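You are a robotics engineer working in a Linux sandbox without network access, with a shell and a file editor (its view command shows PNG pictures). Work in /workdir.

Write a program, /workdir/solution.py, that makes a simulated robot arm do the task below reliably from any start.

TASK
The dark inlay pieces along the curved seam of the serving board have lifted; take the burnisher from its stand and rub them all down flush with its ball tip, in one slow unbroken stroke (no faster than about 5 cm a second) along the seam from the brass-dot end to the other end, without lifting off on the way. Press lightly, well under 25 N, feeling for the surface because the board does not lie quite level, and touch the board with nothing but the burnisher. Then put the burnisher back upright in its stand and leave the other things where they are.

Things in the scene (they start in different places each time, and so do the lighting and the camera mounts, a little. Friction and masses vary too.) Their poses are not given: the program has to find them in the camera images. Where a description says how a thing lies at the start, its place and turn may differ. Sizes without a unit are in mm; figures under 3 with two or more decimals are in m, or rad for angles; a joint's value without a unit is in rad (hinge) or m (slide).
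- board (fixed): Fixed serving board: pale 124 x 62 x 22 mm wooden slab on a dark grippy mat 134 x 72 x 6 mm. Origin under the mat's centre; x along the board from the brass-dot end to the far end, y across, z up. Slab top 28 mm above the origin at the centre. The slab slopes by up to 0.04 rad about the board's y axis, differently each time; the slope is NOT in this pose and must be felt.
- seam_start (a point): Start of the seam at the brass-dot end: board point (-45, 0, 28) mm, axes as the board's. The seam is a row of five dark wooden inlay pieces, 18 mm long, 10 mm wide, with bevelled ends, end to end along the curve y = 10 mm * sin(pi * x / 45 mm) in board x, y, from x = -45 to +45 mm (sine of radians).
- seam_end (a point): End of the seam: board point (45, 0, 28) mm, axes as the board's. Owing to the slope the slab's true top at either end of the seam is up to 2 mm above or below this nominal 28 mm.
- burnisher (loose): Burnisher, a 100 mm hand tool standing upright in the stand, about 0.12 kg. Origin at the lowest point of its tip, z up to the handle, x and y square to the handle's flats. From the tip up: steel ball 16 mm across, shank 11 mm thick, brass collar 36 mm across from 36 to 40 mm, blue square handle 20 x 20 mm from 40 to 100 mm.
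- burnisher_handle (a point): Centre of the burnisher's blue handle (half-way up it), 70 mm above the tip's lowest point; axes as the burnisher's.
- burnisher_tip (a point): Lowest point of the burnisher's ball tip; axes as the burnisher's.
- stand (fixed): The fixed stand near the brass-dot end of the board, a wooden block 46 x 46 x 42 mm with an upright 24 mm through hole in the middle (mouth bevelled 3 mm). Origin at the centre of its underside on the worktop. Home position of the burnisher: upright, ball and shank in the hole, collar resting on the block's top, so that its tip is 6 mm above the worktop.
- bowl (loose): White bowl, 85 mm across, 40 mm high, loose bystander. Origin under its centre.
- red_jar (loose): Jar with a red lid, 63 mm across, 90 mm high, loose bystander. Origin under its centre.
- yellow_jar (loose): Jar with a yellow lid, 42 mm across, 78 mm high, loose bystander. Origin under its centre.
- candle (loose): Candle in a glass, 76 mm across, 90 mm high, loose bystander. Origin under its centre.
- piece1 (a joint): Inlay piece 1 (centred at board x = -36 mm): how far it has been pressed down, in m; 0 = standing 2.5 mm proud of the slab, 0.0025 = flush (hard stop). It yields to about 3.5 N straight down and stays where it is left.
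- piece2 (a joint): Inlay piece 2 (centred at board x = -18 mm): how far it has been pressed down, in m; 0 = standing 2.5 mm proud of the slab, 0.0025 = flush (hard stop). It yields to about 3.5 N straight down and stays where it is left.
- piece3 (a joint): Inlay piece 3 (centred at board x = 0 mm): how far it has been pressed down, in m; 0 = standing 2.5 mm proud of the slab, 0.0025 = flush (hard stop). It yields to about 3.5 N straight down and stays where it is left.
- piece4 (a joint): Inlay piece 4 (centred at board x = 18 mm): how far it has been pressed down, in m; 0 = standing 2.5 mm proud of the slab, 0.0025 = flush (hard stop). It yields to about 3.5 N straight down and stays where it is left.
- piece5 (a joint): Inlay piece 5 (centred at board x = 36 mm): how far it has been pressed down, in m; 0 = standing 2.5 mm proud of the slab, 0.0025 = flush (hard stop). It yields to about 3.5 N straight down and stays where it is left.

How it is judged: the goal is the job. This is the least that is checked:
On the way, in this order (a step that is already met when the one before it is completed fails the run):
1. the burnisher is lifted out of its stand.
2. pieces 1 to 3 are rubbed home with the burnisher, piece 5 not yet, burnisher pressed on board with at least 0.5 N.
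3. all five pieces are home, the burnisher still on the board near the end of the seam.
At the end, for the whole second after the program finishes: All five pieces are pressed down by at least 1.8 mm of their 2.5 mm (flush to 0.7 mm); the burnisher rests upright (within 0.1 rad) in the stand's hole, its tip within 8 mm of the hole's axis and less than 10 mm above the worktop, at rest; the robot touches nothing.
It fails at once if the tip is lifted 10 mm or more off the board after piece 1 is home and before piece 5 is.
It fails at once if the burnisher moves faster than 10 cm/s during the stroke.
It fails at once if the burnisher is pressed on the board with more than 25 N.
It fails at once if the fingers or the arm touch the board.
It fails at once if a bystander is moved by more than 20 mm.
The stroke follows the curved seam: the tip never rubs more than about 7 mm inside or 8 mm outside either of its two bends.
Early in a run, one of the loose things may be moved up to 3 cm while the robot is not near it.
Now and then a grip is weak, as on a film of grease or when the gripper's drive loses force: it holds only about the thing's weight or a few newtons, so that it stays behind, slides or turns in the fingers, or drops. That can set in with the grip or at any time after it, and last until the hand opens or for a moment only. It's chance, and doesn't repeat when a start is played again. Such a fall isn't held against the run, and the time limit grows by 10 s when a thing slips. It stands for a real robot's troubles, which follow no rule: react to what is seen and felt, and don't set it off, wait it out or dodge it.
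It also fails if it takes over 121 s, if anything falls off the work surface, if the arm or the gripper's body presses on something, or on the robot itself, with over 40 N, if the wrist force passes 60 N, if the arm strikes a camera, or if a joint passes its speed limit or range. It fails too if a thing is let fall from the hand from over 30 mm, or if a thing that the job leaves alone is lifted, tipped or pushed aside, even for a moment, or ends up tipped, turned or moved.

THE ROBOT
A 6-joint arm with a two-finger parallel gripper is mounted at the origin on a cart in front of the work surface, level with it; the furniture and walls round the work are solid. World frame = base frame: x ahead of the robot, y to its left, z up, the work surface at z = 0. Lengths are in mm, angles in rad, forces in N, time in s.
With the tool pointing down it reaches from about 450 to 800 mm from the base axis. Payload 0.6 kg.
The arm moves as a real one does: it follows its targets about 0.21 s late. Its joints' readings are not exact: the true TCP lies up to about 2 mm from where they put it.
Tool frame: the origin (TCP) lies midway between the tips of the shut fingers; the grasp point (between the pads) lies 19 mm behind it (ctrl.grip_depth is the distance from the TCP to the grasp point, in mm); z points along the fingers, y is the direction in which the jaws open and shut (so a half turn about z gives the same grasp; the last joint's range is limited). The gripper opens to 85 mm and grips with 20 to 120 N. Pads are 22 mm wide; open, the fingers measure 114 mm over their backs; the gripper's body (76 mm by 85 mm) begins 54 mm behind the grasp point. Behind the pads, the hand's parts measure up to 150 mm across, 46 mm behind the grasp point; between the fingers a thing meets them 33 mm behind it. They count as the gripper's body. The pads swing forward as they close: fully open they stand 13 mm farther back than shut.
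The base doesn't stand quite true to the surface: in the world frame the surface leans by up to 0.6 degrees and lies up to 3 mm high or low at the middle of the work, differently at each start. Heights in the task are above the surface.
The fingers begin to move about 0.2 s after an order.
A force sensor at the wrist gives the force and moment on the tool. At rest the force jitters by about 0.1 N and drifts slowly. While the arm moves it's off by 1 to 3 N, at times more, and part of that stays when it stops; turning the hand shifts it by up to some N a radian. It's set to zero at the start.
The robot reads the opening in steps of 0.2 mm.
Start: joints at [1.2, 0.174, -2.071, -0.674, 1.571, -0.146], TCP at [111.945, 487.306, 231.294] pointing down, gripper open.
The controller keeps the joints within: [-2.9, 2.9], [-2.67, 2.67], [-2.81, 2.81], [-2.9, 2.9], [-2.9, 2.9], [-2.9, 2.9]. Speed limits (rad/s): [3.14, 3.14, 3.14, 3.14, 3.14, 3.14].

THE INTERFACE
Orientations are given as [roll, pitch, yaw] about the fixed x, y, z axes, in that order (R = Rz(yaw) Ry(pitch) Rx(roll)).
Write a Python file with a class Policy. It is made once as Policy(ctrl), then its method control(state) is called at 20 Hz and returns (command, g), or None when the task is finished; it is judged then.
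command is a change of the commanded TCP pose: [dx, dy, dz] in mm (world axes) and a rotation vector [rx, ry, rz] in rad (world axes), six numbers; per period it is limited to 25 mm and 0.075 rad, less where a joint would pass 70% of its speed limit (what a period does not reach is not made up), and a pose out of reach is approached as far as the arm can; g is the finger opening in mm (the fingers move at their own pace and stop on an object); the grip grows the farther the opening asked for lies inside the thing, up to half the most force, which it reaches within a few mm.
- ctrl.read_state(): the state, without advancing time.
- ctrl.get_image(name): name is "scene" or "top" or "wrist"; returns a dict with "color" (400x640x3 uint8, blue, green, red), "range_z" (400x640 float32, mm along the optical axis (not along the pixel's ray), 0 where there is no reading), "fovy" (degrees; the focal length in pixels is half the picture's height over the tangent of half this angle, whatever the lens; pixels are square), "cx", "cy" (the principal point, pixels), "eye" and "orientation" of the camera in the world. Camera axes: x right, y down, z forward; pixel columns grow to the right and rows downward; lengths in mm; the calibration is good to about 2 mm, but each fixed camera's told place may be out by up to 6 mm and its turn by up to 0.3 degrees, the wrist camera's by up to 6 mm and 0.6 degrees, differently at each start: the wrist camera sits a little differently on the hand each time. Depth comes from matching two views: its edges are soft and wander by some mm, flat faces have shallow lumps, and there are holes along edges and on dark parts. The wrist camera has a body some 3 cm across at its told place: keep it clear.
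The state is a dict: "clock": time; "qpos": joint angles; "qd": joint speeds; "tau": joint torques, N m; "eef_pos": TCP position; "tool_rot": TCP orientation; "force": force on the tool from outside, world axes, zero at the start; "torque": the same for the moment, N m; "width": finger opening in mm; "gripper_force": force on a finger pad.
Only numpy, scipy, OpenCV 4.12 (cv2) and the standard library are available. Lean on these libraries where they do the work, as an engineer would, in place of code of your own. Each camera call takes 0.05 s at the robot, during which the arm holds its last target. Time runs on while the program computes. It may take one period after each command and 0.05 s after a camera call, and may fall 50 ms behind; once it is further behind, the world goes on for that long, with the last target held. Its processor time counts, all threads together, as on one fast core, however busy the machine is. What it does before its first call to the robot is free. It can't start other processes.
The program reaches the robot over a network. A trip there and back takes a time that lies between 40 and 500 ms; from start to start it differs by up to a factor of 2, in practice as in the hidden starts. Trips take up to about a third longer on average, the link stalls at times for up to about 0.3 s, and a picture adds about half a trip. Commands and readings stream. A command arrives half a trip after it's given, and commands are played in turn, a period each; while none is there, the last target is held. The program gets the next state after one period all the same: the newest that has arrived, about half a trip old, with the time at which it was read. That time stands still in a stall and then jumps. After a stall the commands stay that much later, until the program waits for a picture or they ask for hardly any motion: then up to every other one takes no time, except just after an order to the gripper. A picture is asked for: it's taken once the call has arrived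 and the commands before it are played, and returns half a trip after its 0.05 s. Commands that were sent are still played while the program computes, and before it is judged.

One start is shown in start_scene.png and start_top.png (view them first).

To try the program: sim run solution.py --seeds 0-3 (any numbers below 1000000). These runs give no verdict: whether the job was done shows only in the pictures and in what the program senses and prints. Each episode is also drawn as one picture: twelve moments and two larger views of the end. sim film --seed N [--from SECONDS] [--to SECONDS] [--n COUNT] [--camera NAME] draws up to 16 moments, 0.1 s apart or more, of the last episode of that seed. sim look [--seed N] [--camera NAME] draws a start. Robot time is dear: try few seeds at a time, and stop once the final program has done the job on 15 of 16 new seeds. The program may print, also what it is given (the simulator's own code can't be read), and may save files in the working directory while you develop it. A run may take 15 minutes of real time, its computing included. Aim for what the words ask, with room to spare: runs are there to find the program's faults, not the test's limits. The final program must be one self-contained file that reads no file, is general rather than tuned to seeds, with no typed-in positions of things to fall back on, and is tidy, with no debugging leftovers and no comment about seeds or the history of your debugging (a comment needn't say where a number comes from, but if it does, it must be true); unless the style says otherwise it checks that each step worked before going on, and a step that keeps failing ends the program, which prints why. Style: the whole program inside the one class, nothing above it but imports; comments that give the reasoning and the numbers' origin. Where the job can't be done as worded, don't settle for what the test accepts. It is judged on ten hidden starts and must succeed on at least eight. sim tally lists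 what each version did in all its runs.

View /workdir/start_scene.png

View /workdir/start_top.png

```bash
cd /workdir; ls -la; sim --help; sim run --help; sim look --help; sim film --help; nproc; python3 -V
```

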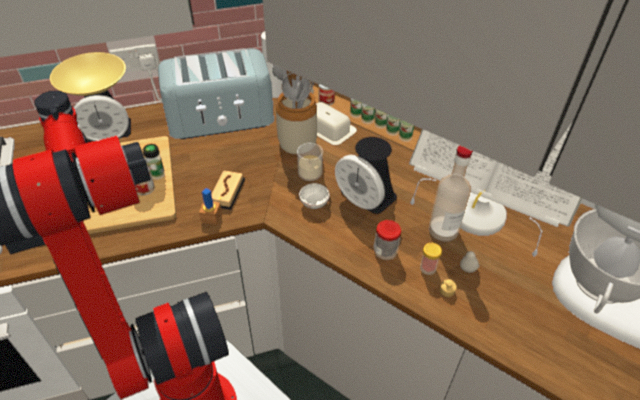

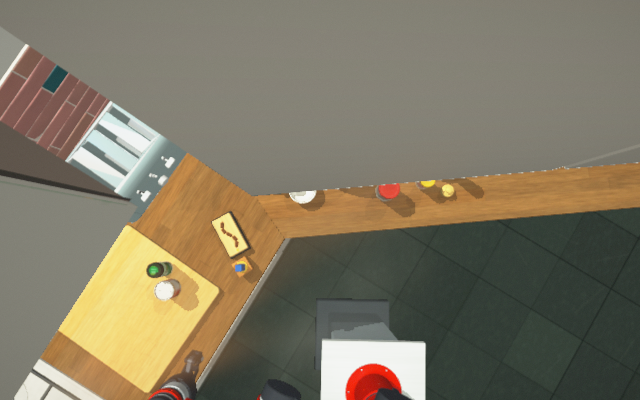

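```text
total 768
drwxr-xr-x  3 agent agent   4096 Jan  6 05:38 .
drwxr-xr-x 23 root  root    4096 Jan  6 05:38 ..
drwxr-xr-x  2 agent agent   4096 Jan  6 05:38 pics
-rw-r--r--  1 agent agent 447665 Jan  1  1970 start_scene.png
-rw-r--r--  1 agent agent 321640 Jan  1  1970 start_top.png
usage: sim [-h] {run,look,film,tally} ...

positional arguments:
  {run,look,film,tally}

options:
  -h, --help            show this help message and exit
usage: sim run [-h] [--seeds SEEDS] [--film] program

positional arguments:
  program

options:
  -h, --help     show this help message and exit
  --seeds SEEDS
  --film
usage: sim look [-h] [--seed SEED] [--camera CAMERA]

options:
  -h, --help       show this help message and exit
  --seed SEED
  --camera CAMERA
usage: sim film [-h] [--seed SEED] [--from START] [--to STOP] [--n N]
                [--camera CAMERA]

options:
  -h, --help       show this help message and exit
  --seed SEED
  --from START
  --to STOP
  --n N
  --camera CAMERA
4
Python 3.13.15
```

```bash
cd /workdir; for s in 1 2 3 4 5 6; do sim look --seed $s --camera top; sim look --seed $s --camera scene; done; sim look --seed 1 --camera wrist; ls pics; sim tally
```

```text
picture: /workdir/pics/look_1.png
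picture: /workdir/pics/look_2.png
picture: /workdir/pics/look_3.png
picture: /workdir/pics/look_4.png
picture: /workdir/pics/look_5.png
picture: /workdir/pics/look_6.png
picture: /workdir/pics/look_7.png
picture: /workdir/pics/look_8.png
picture: /workdir/pics/look_9.png
picture: /workdir/pics/look_10.png
picture: /workdir/pics/look_11.png
picture: /workdir/pics/look_12.png
picture: /workdir/pics/look_13.png
look_1.png
look_10.png
look_11.png
look_12.png
look_13.png
look_2.png
look_3.png
look_4.png
look_5.png
look_6.png
look_7.png
look_8.png
look_9.png
no runs yet
```

```bash
cd /workdir; python3 -c "
import cv2,numpy as np
I=[cv2.imread(f'pics/look_{i}.png') for i in range(1,14)]
print([i.shape for i in I])
cv2.imwrite('m1.png',np.vstack([np.hstack(I[i:i+2]) for i in (0,2,4)]))
cv2.imwrite('m2.png',np.vstack([np.hstack(I[i:i+2]) for i in (6,8,10)]))
"
```

View /workdir/m1.png

View /workdir/m2.png

View /workdir/pics/look_13.png

```text
[(400, 640, 3), (400, 640, 3), (400, 640, 3), (400, 640, 3), (400, 640, 3), (400, 640, 3), (400, 640, 3), (400, 640, 3), (400, 640, 3), (400, 640, 3), (400, 640, 3), (400, 640, 3), (400, 640, 3)]
```

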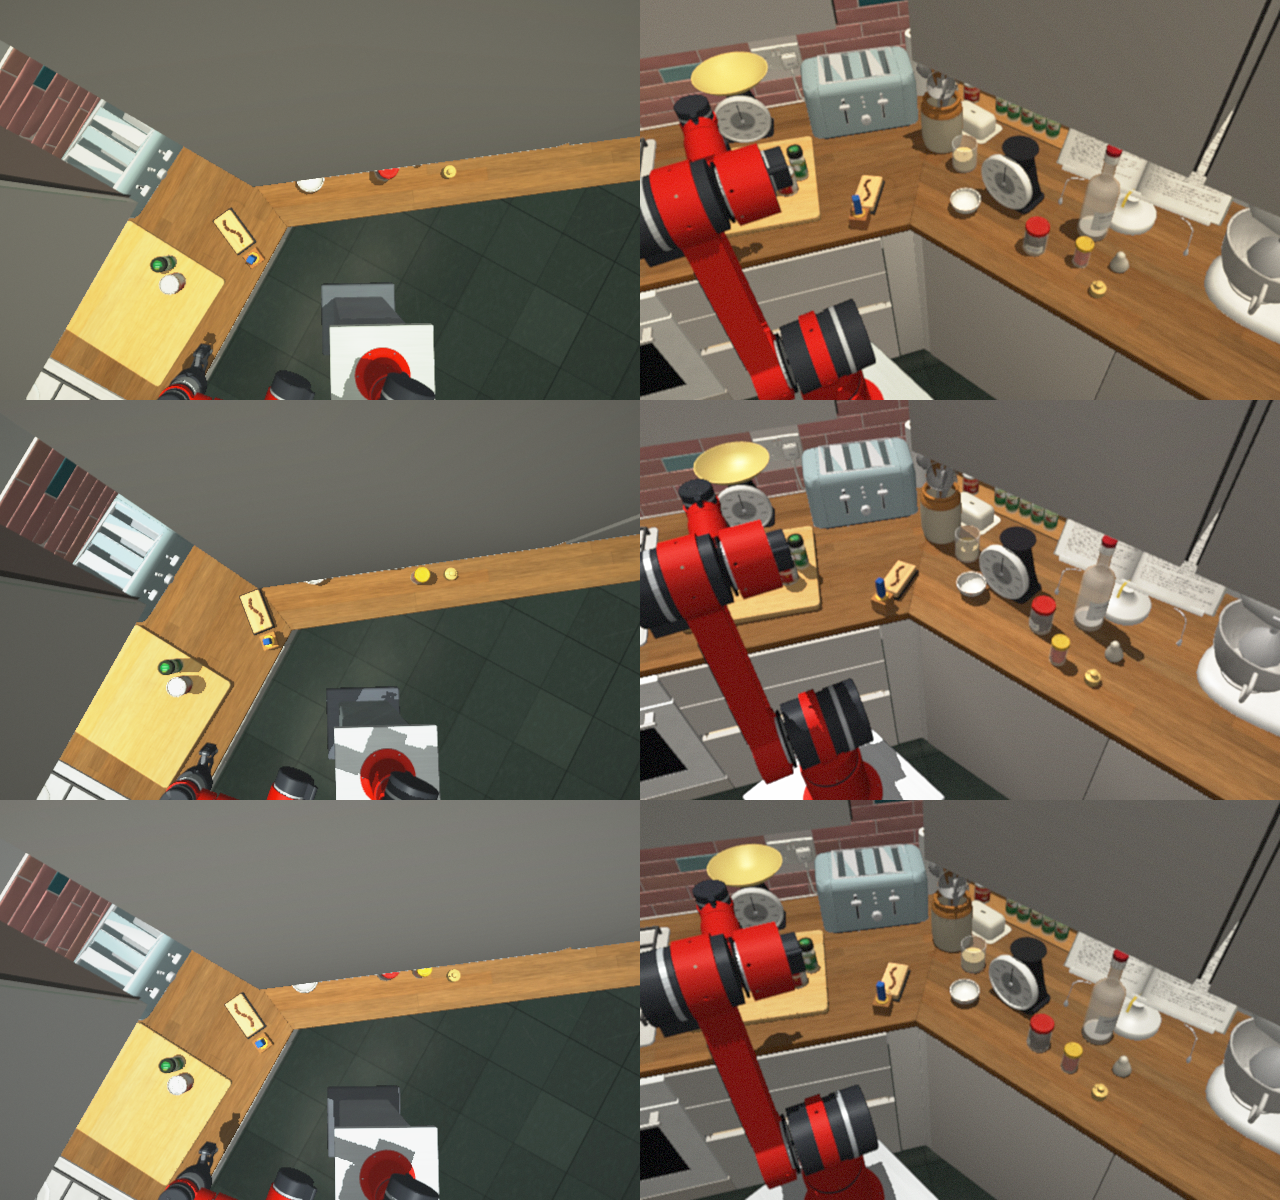

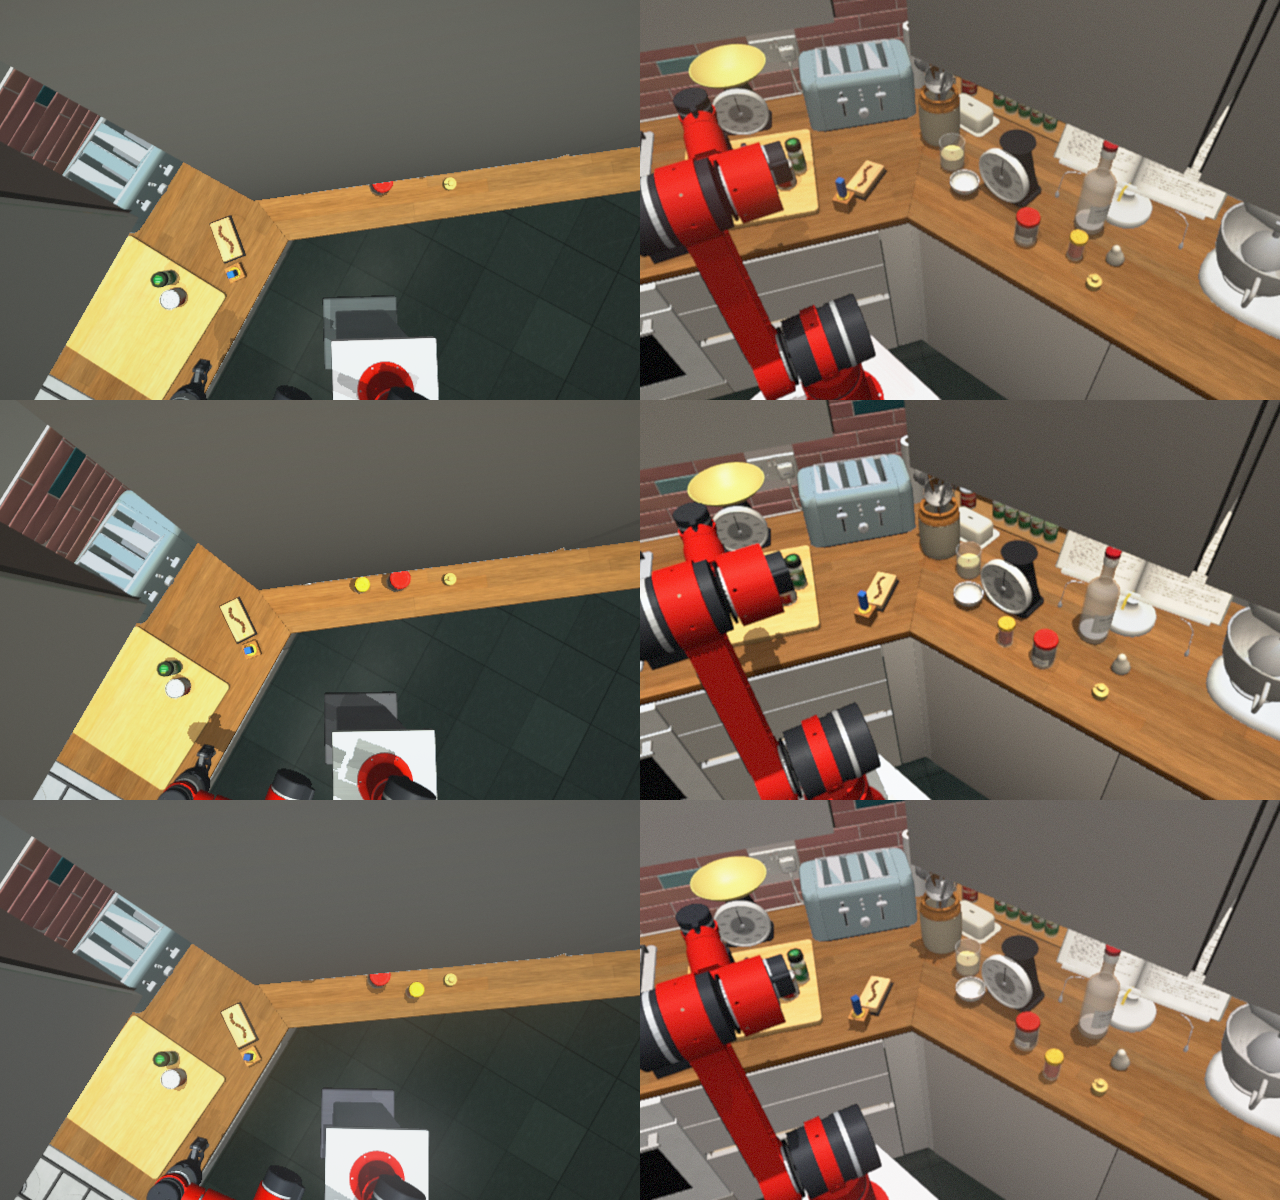

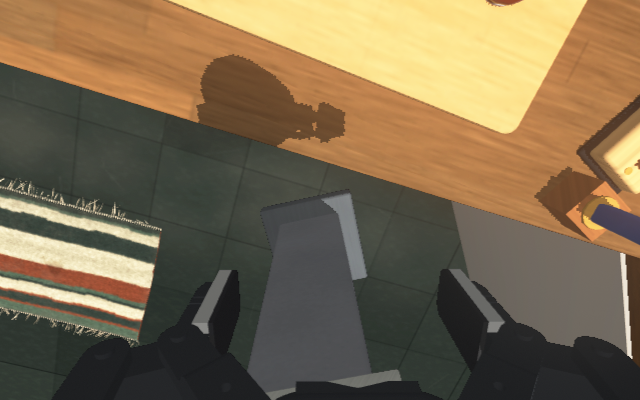

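```bash
cd /workdir; mkdir -p d; cat > p0.py <<'E'
import numpy as np, pickle, time
class Policy:
    def __init__(s,ctrl): s.c=ctrl
    def control(s,st):
        print(st, s.c.grip_depth)
        D={n:s.c.get_image(n) for n in ('top','scene','wrist')}
        for n,i in D.items(): print(n,{k:v for k,v in i.items() if k not in('color','range_z')})
        print(s.c.read_state()['clock'])
        pickle.dump((st,D),open('d/start.pkl','wb'))
        return None
E
sim run p0.py --seeds 1; ls d
```

```text
seed 1: ran (3.48 s)
  peaks (forces smoothed over 0.04 s; joint_speed as a share of its limit): {'wrist_N': 0.04, 'joint_speed': 0.0}
  printed:
    {'clock': 0.0, 'qpos': array([ 1.19978819,  0.17372025, -2.08007718, -0.66853079,  1.57081875,
           -0.14619786]), 'qd': array([ 9.93660857e-05,  2.83911979e-04, -2.14875061e-03, -5.56077166e-04,
            3.41942241e-03,  2.62612917e-03]), 'tau': array([ -0.20639587, -24.21373868,  15.81623315,  -4.69066116,
             0.03624777,   0.03854529]), 'eef_pos': array([110.06644835, 482.61068344, 226.21658536]), 'tool_rot': array([-3.13947521,  0.01431458,  1.34510098]), 'force': array([0., 0., 0.]), 'torque': array([0.01161505, 0.00774292, 0.00437668]), 'gripper_force': 0.0, 'width': 85.36200000000001} 18.700000000000003
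    top {'fovy': 48.30899215378186, 'cx': 321.7561790358683, 'cy': 203.77996066166807, 'eye': array([ 473.80983889,  192.1179552 , 1382.19070255]), 'orientation': array([-3.10552179, -0.00642291, -1.59004947])}
    scene {'fovy': 40.20614346256785, 'cx': 317.7799482789587, 'cy': 202.06916712433903, 'eye': array([-160.36167535, -488.59957982, 1150.13303057]), 'orientation': array([-2.39572525,  0.00839968, -0.8218742 ])}
    wrist {'fovy': 60.587809536493495, 'cx': 312.80879908182, 'cy': 199.42023293155032, 'eye': array([113.16379796, 564.28171892, 367.99887758]), 'orientation': array([ 2.81593537e+00,  4.75058928e-04, -2.26067714e-01])}
    1.9833
1 run
start.pkl
```

```bash
cd /workdir; cat > u.py <<'E'
import numpy as np, pickle, cv2
from scipy.spatial.transform import Rotation as Rot
np.set_printoptions(precision=3,suppress=True,linewidth=160)
def cloud(im):
    z=im['range_z'];f=200/np.tan(np.radians(im['fovy'])/2)
    v,u=np.mgrid[:400,:640]
    P=np.dstack([(u-im['cx'])/f*z,(v-im['cy'])/f*z,z])
    return P@Rot.from_euler('xyz',im['orientation']).as_matrix().T+im['eye']
E
python3 -c "
from u import *
st,D=pickle.load(open('d/start.pkl','rb'))
R=Rot.from_euler('xyz',st['tool_rot']).as_matrix();print(R)
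w=D['wrist'];print(R.T@(w['eye']-st['eef_pos']));print(R.T@Rot.from_euler('xyz',w['orientation']).as_matrix())
rows=[]
for n,i in D.items():
    P=cloud(i);h=cv2.applyColorMap(np.clip((P[...,2]+50)/600*255,0,255).astype('uint8'),cv2.COLORMAP_TURBO);h[i['range_z']==0]=0
    rows.append(np.hstack([i['color'],h]))
    hsv=cv2.cvtColor(i['color'],cv2.COLOR_BGR2HSV);m=cv2.inRange(hsv,(100,90,40),(130,255,255))>0
    print(n,m.sum(),(i['range_z'][m]>0).sum(),np.median(P[m&(i['range_z']>0)],0),np.median(hsv[m],0))
cv2.imwrite('m1.png',np.vstack(rows))
M=np.zeros((500,700,3),'uint8')
P=np.vstack([cloud(D[n])[D[n]['range_z']>0] for n in ('top','scene')]);P=P[np.argsort(P[:,2])]
u=(350-(P[:,1]-300)/2.5).astype(int);v=(450-P[:,0]/2.5).astype(int);k=(u>=0)&(u<700)&(v>=0)&(v<500)
M[v[k],u[k]]=cv2.applyColorMap(np.clip((P[k,2]+50)/800*255,0,255).astype('uint8'),cv2.COLORMAP_TURBO)[:,0]
for a in range(-400,1201,200):
    cv2.line(M,(0,int(450-a/2.5)),(700,int(450-a/2.5)),(255,255,255));cv2.line(M,(int(350-(a-300)/2.5),0),(int(350-(a-300)/2.5),500),(255,255,255))
cv2.circle(M,(470,450),5,(0,0,255),-1)
cv2.imwrite('m2.png',M)
P=cloud(D['scene'])
for p in [(275,55),(300,70),(400,115),(500,155),(100,25),(180,20),(200,60)]: print(p,P[p[1],p[0]])
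"
```

View /workdir/m1.png

View /workdir/m2.png

```text
[[ 0.224  0.975 -0.005]
 [ 0.975 -0.224 -0.013]
 [-0.014 -0.002 -1.   ]]
[  78.255  -15.56  -142.884]
[[-0.    -0.952 -0.306]
 [ 1.    -0.001  0.001]
 [-0.002 -0.306  0.952]]
top 59 38 [367.962 386.969  89.669] [106. 178. 207.]
scene 104 71 [367.906 381.77   74.684] [107.  175.5  95. ]
wrist 0 0 [nan nan nan] [nan nan nan]
(275, 55) [562.505 323.178 469.477]
(300, 70) [569.67  251.87  458.256]
(400, 115) [-160.362 -488.6   1150.133]
(500, 155) [ 635.055 -213.581  445.737]
(100, 25) [338.095 665.234 508.36 ]
(180, 20) [497.559 582.077 486.243]
(200, 60) [687.074 822.421 182.134]
numpy/_core/fromnumeric.py:3860: RuntimeWarning: Mean of empty slice.
  return _methods._mean(a, axis=axis, dtype=dtype,
numpy/_core/_methods.py:136: RuntimeWarning: invalid value encountered in divide
  ret = um.true_divide(
```

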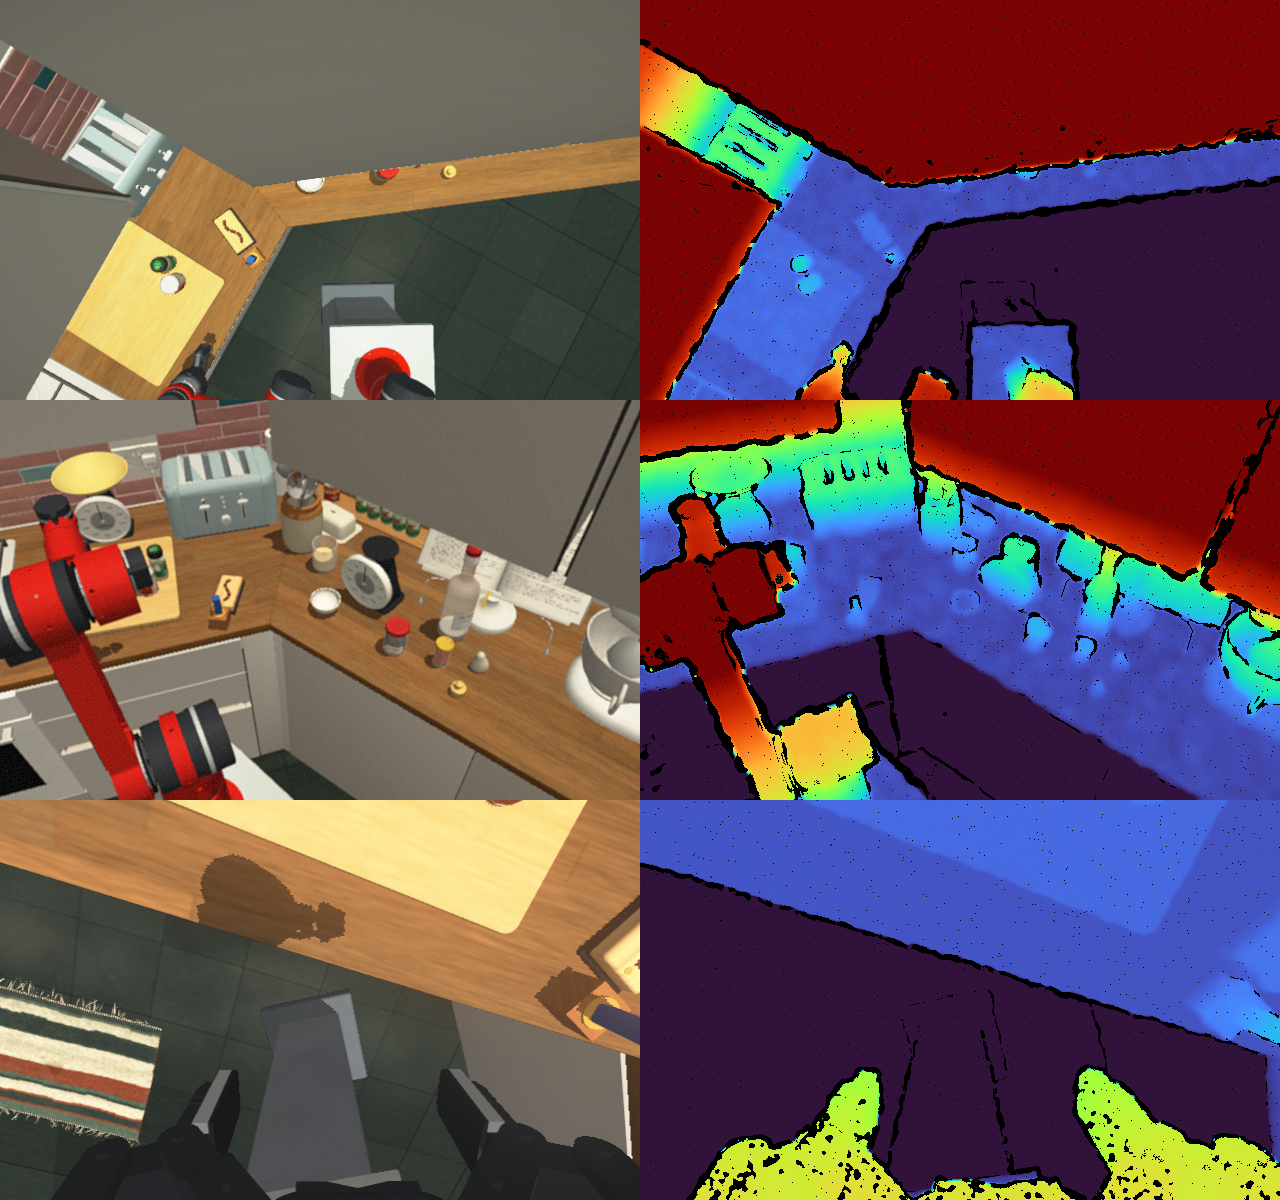

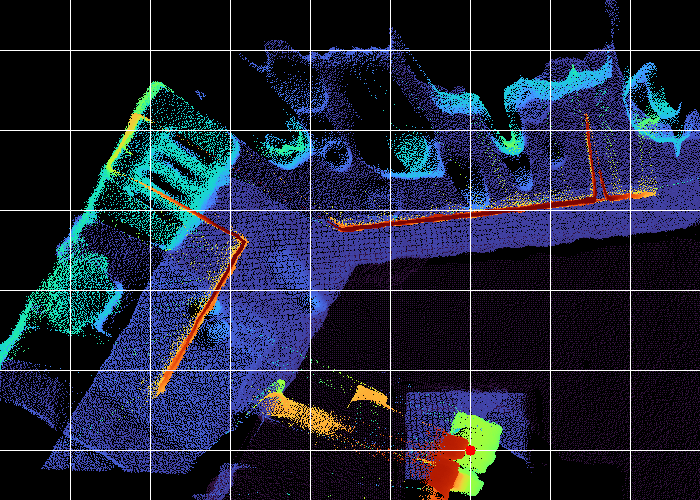

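```bash
cd /workdir; python3 -c "
from u import *
st,D=pickle.load(open('d/start.pkl','rb'))
P=np.vstack([cloud(D[n])[D[n]['range_z']>0] for n in ('top','scene')]);C=np.vstack([D[n]['color'][D[n]['range_z']>0] for n in ('top','scene')])
a=1.2;r=P[:,0]*np.cos(a)+P[:,1]*np.sin(a);t=-P[:,0]*np.sin(a)+P[:,1]*np.cos(a)
M=np.full((900,1800,3),255,'uint8')
k=(abs(t)<260)&(r>-100)&(r<790)&(P[:,2]>-50)&(P[:,2]<840)
for x,y,c in zip(r[k],P[k,2],C[k]): cv2.circle(M,(int(x+100),int(850-y)),1,c.tolist(),-1)
k=(P[:,2]>400)&(P[:,0]>-50)&(P[:,0]<840)&(P[:,1]>-90)&(P[:,1]<800)
for p,c in zip(P[k],C[k]): cv2.circle(M,(int(1700-p[1]),int(850-p[0])),1,c.tolist(),-1)
for i in range(0,1800,100): cv2.line(M,(i,0),(i,900),(200,160,0));cv2.line(M,(0,i+50),(1800,i+50),(200,160,0))
cv2.imwrite('m1.png',M)
"
```

View /workdir/m1.png

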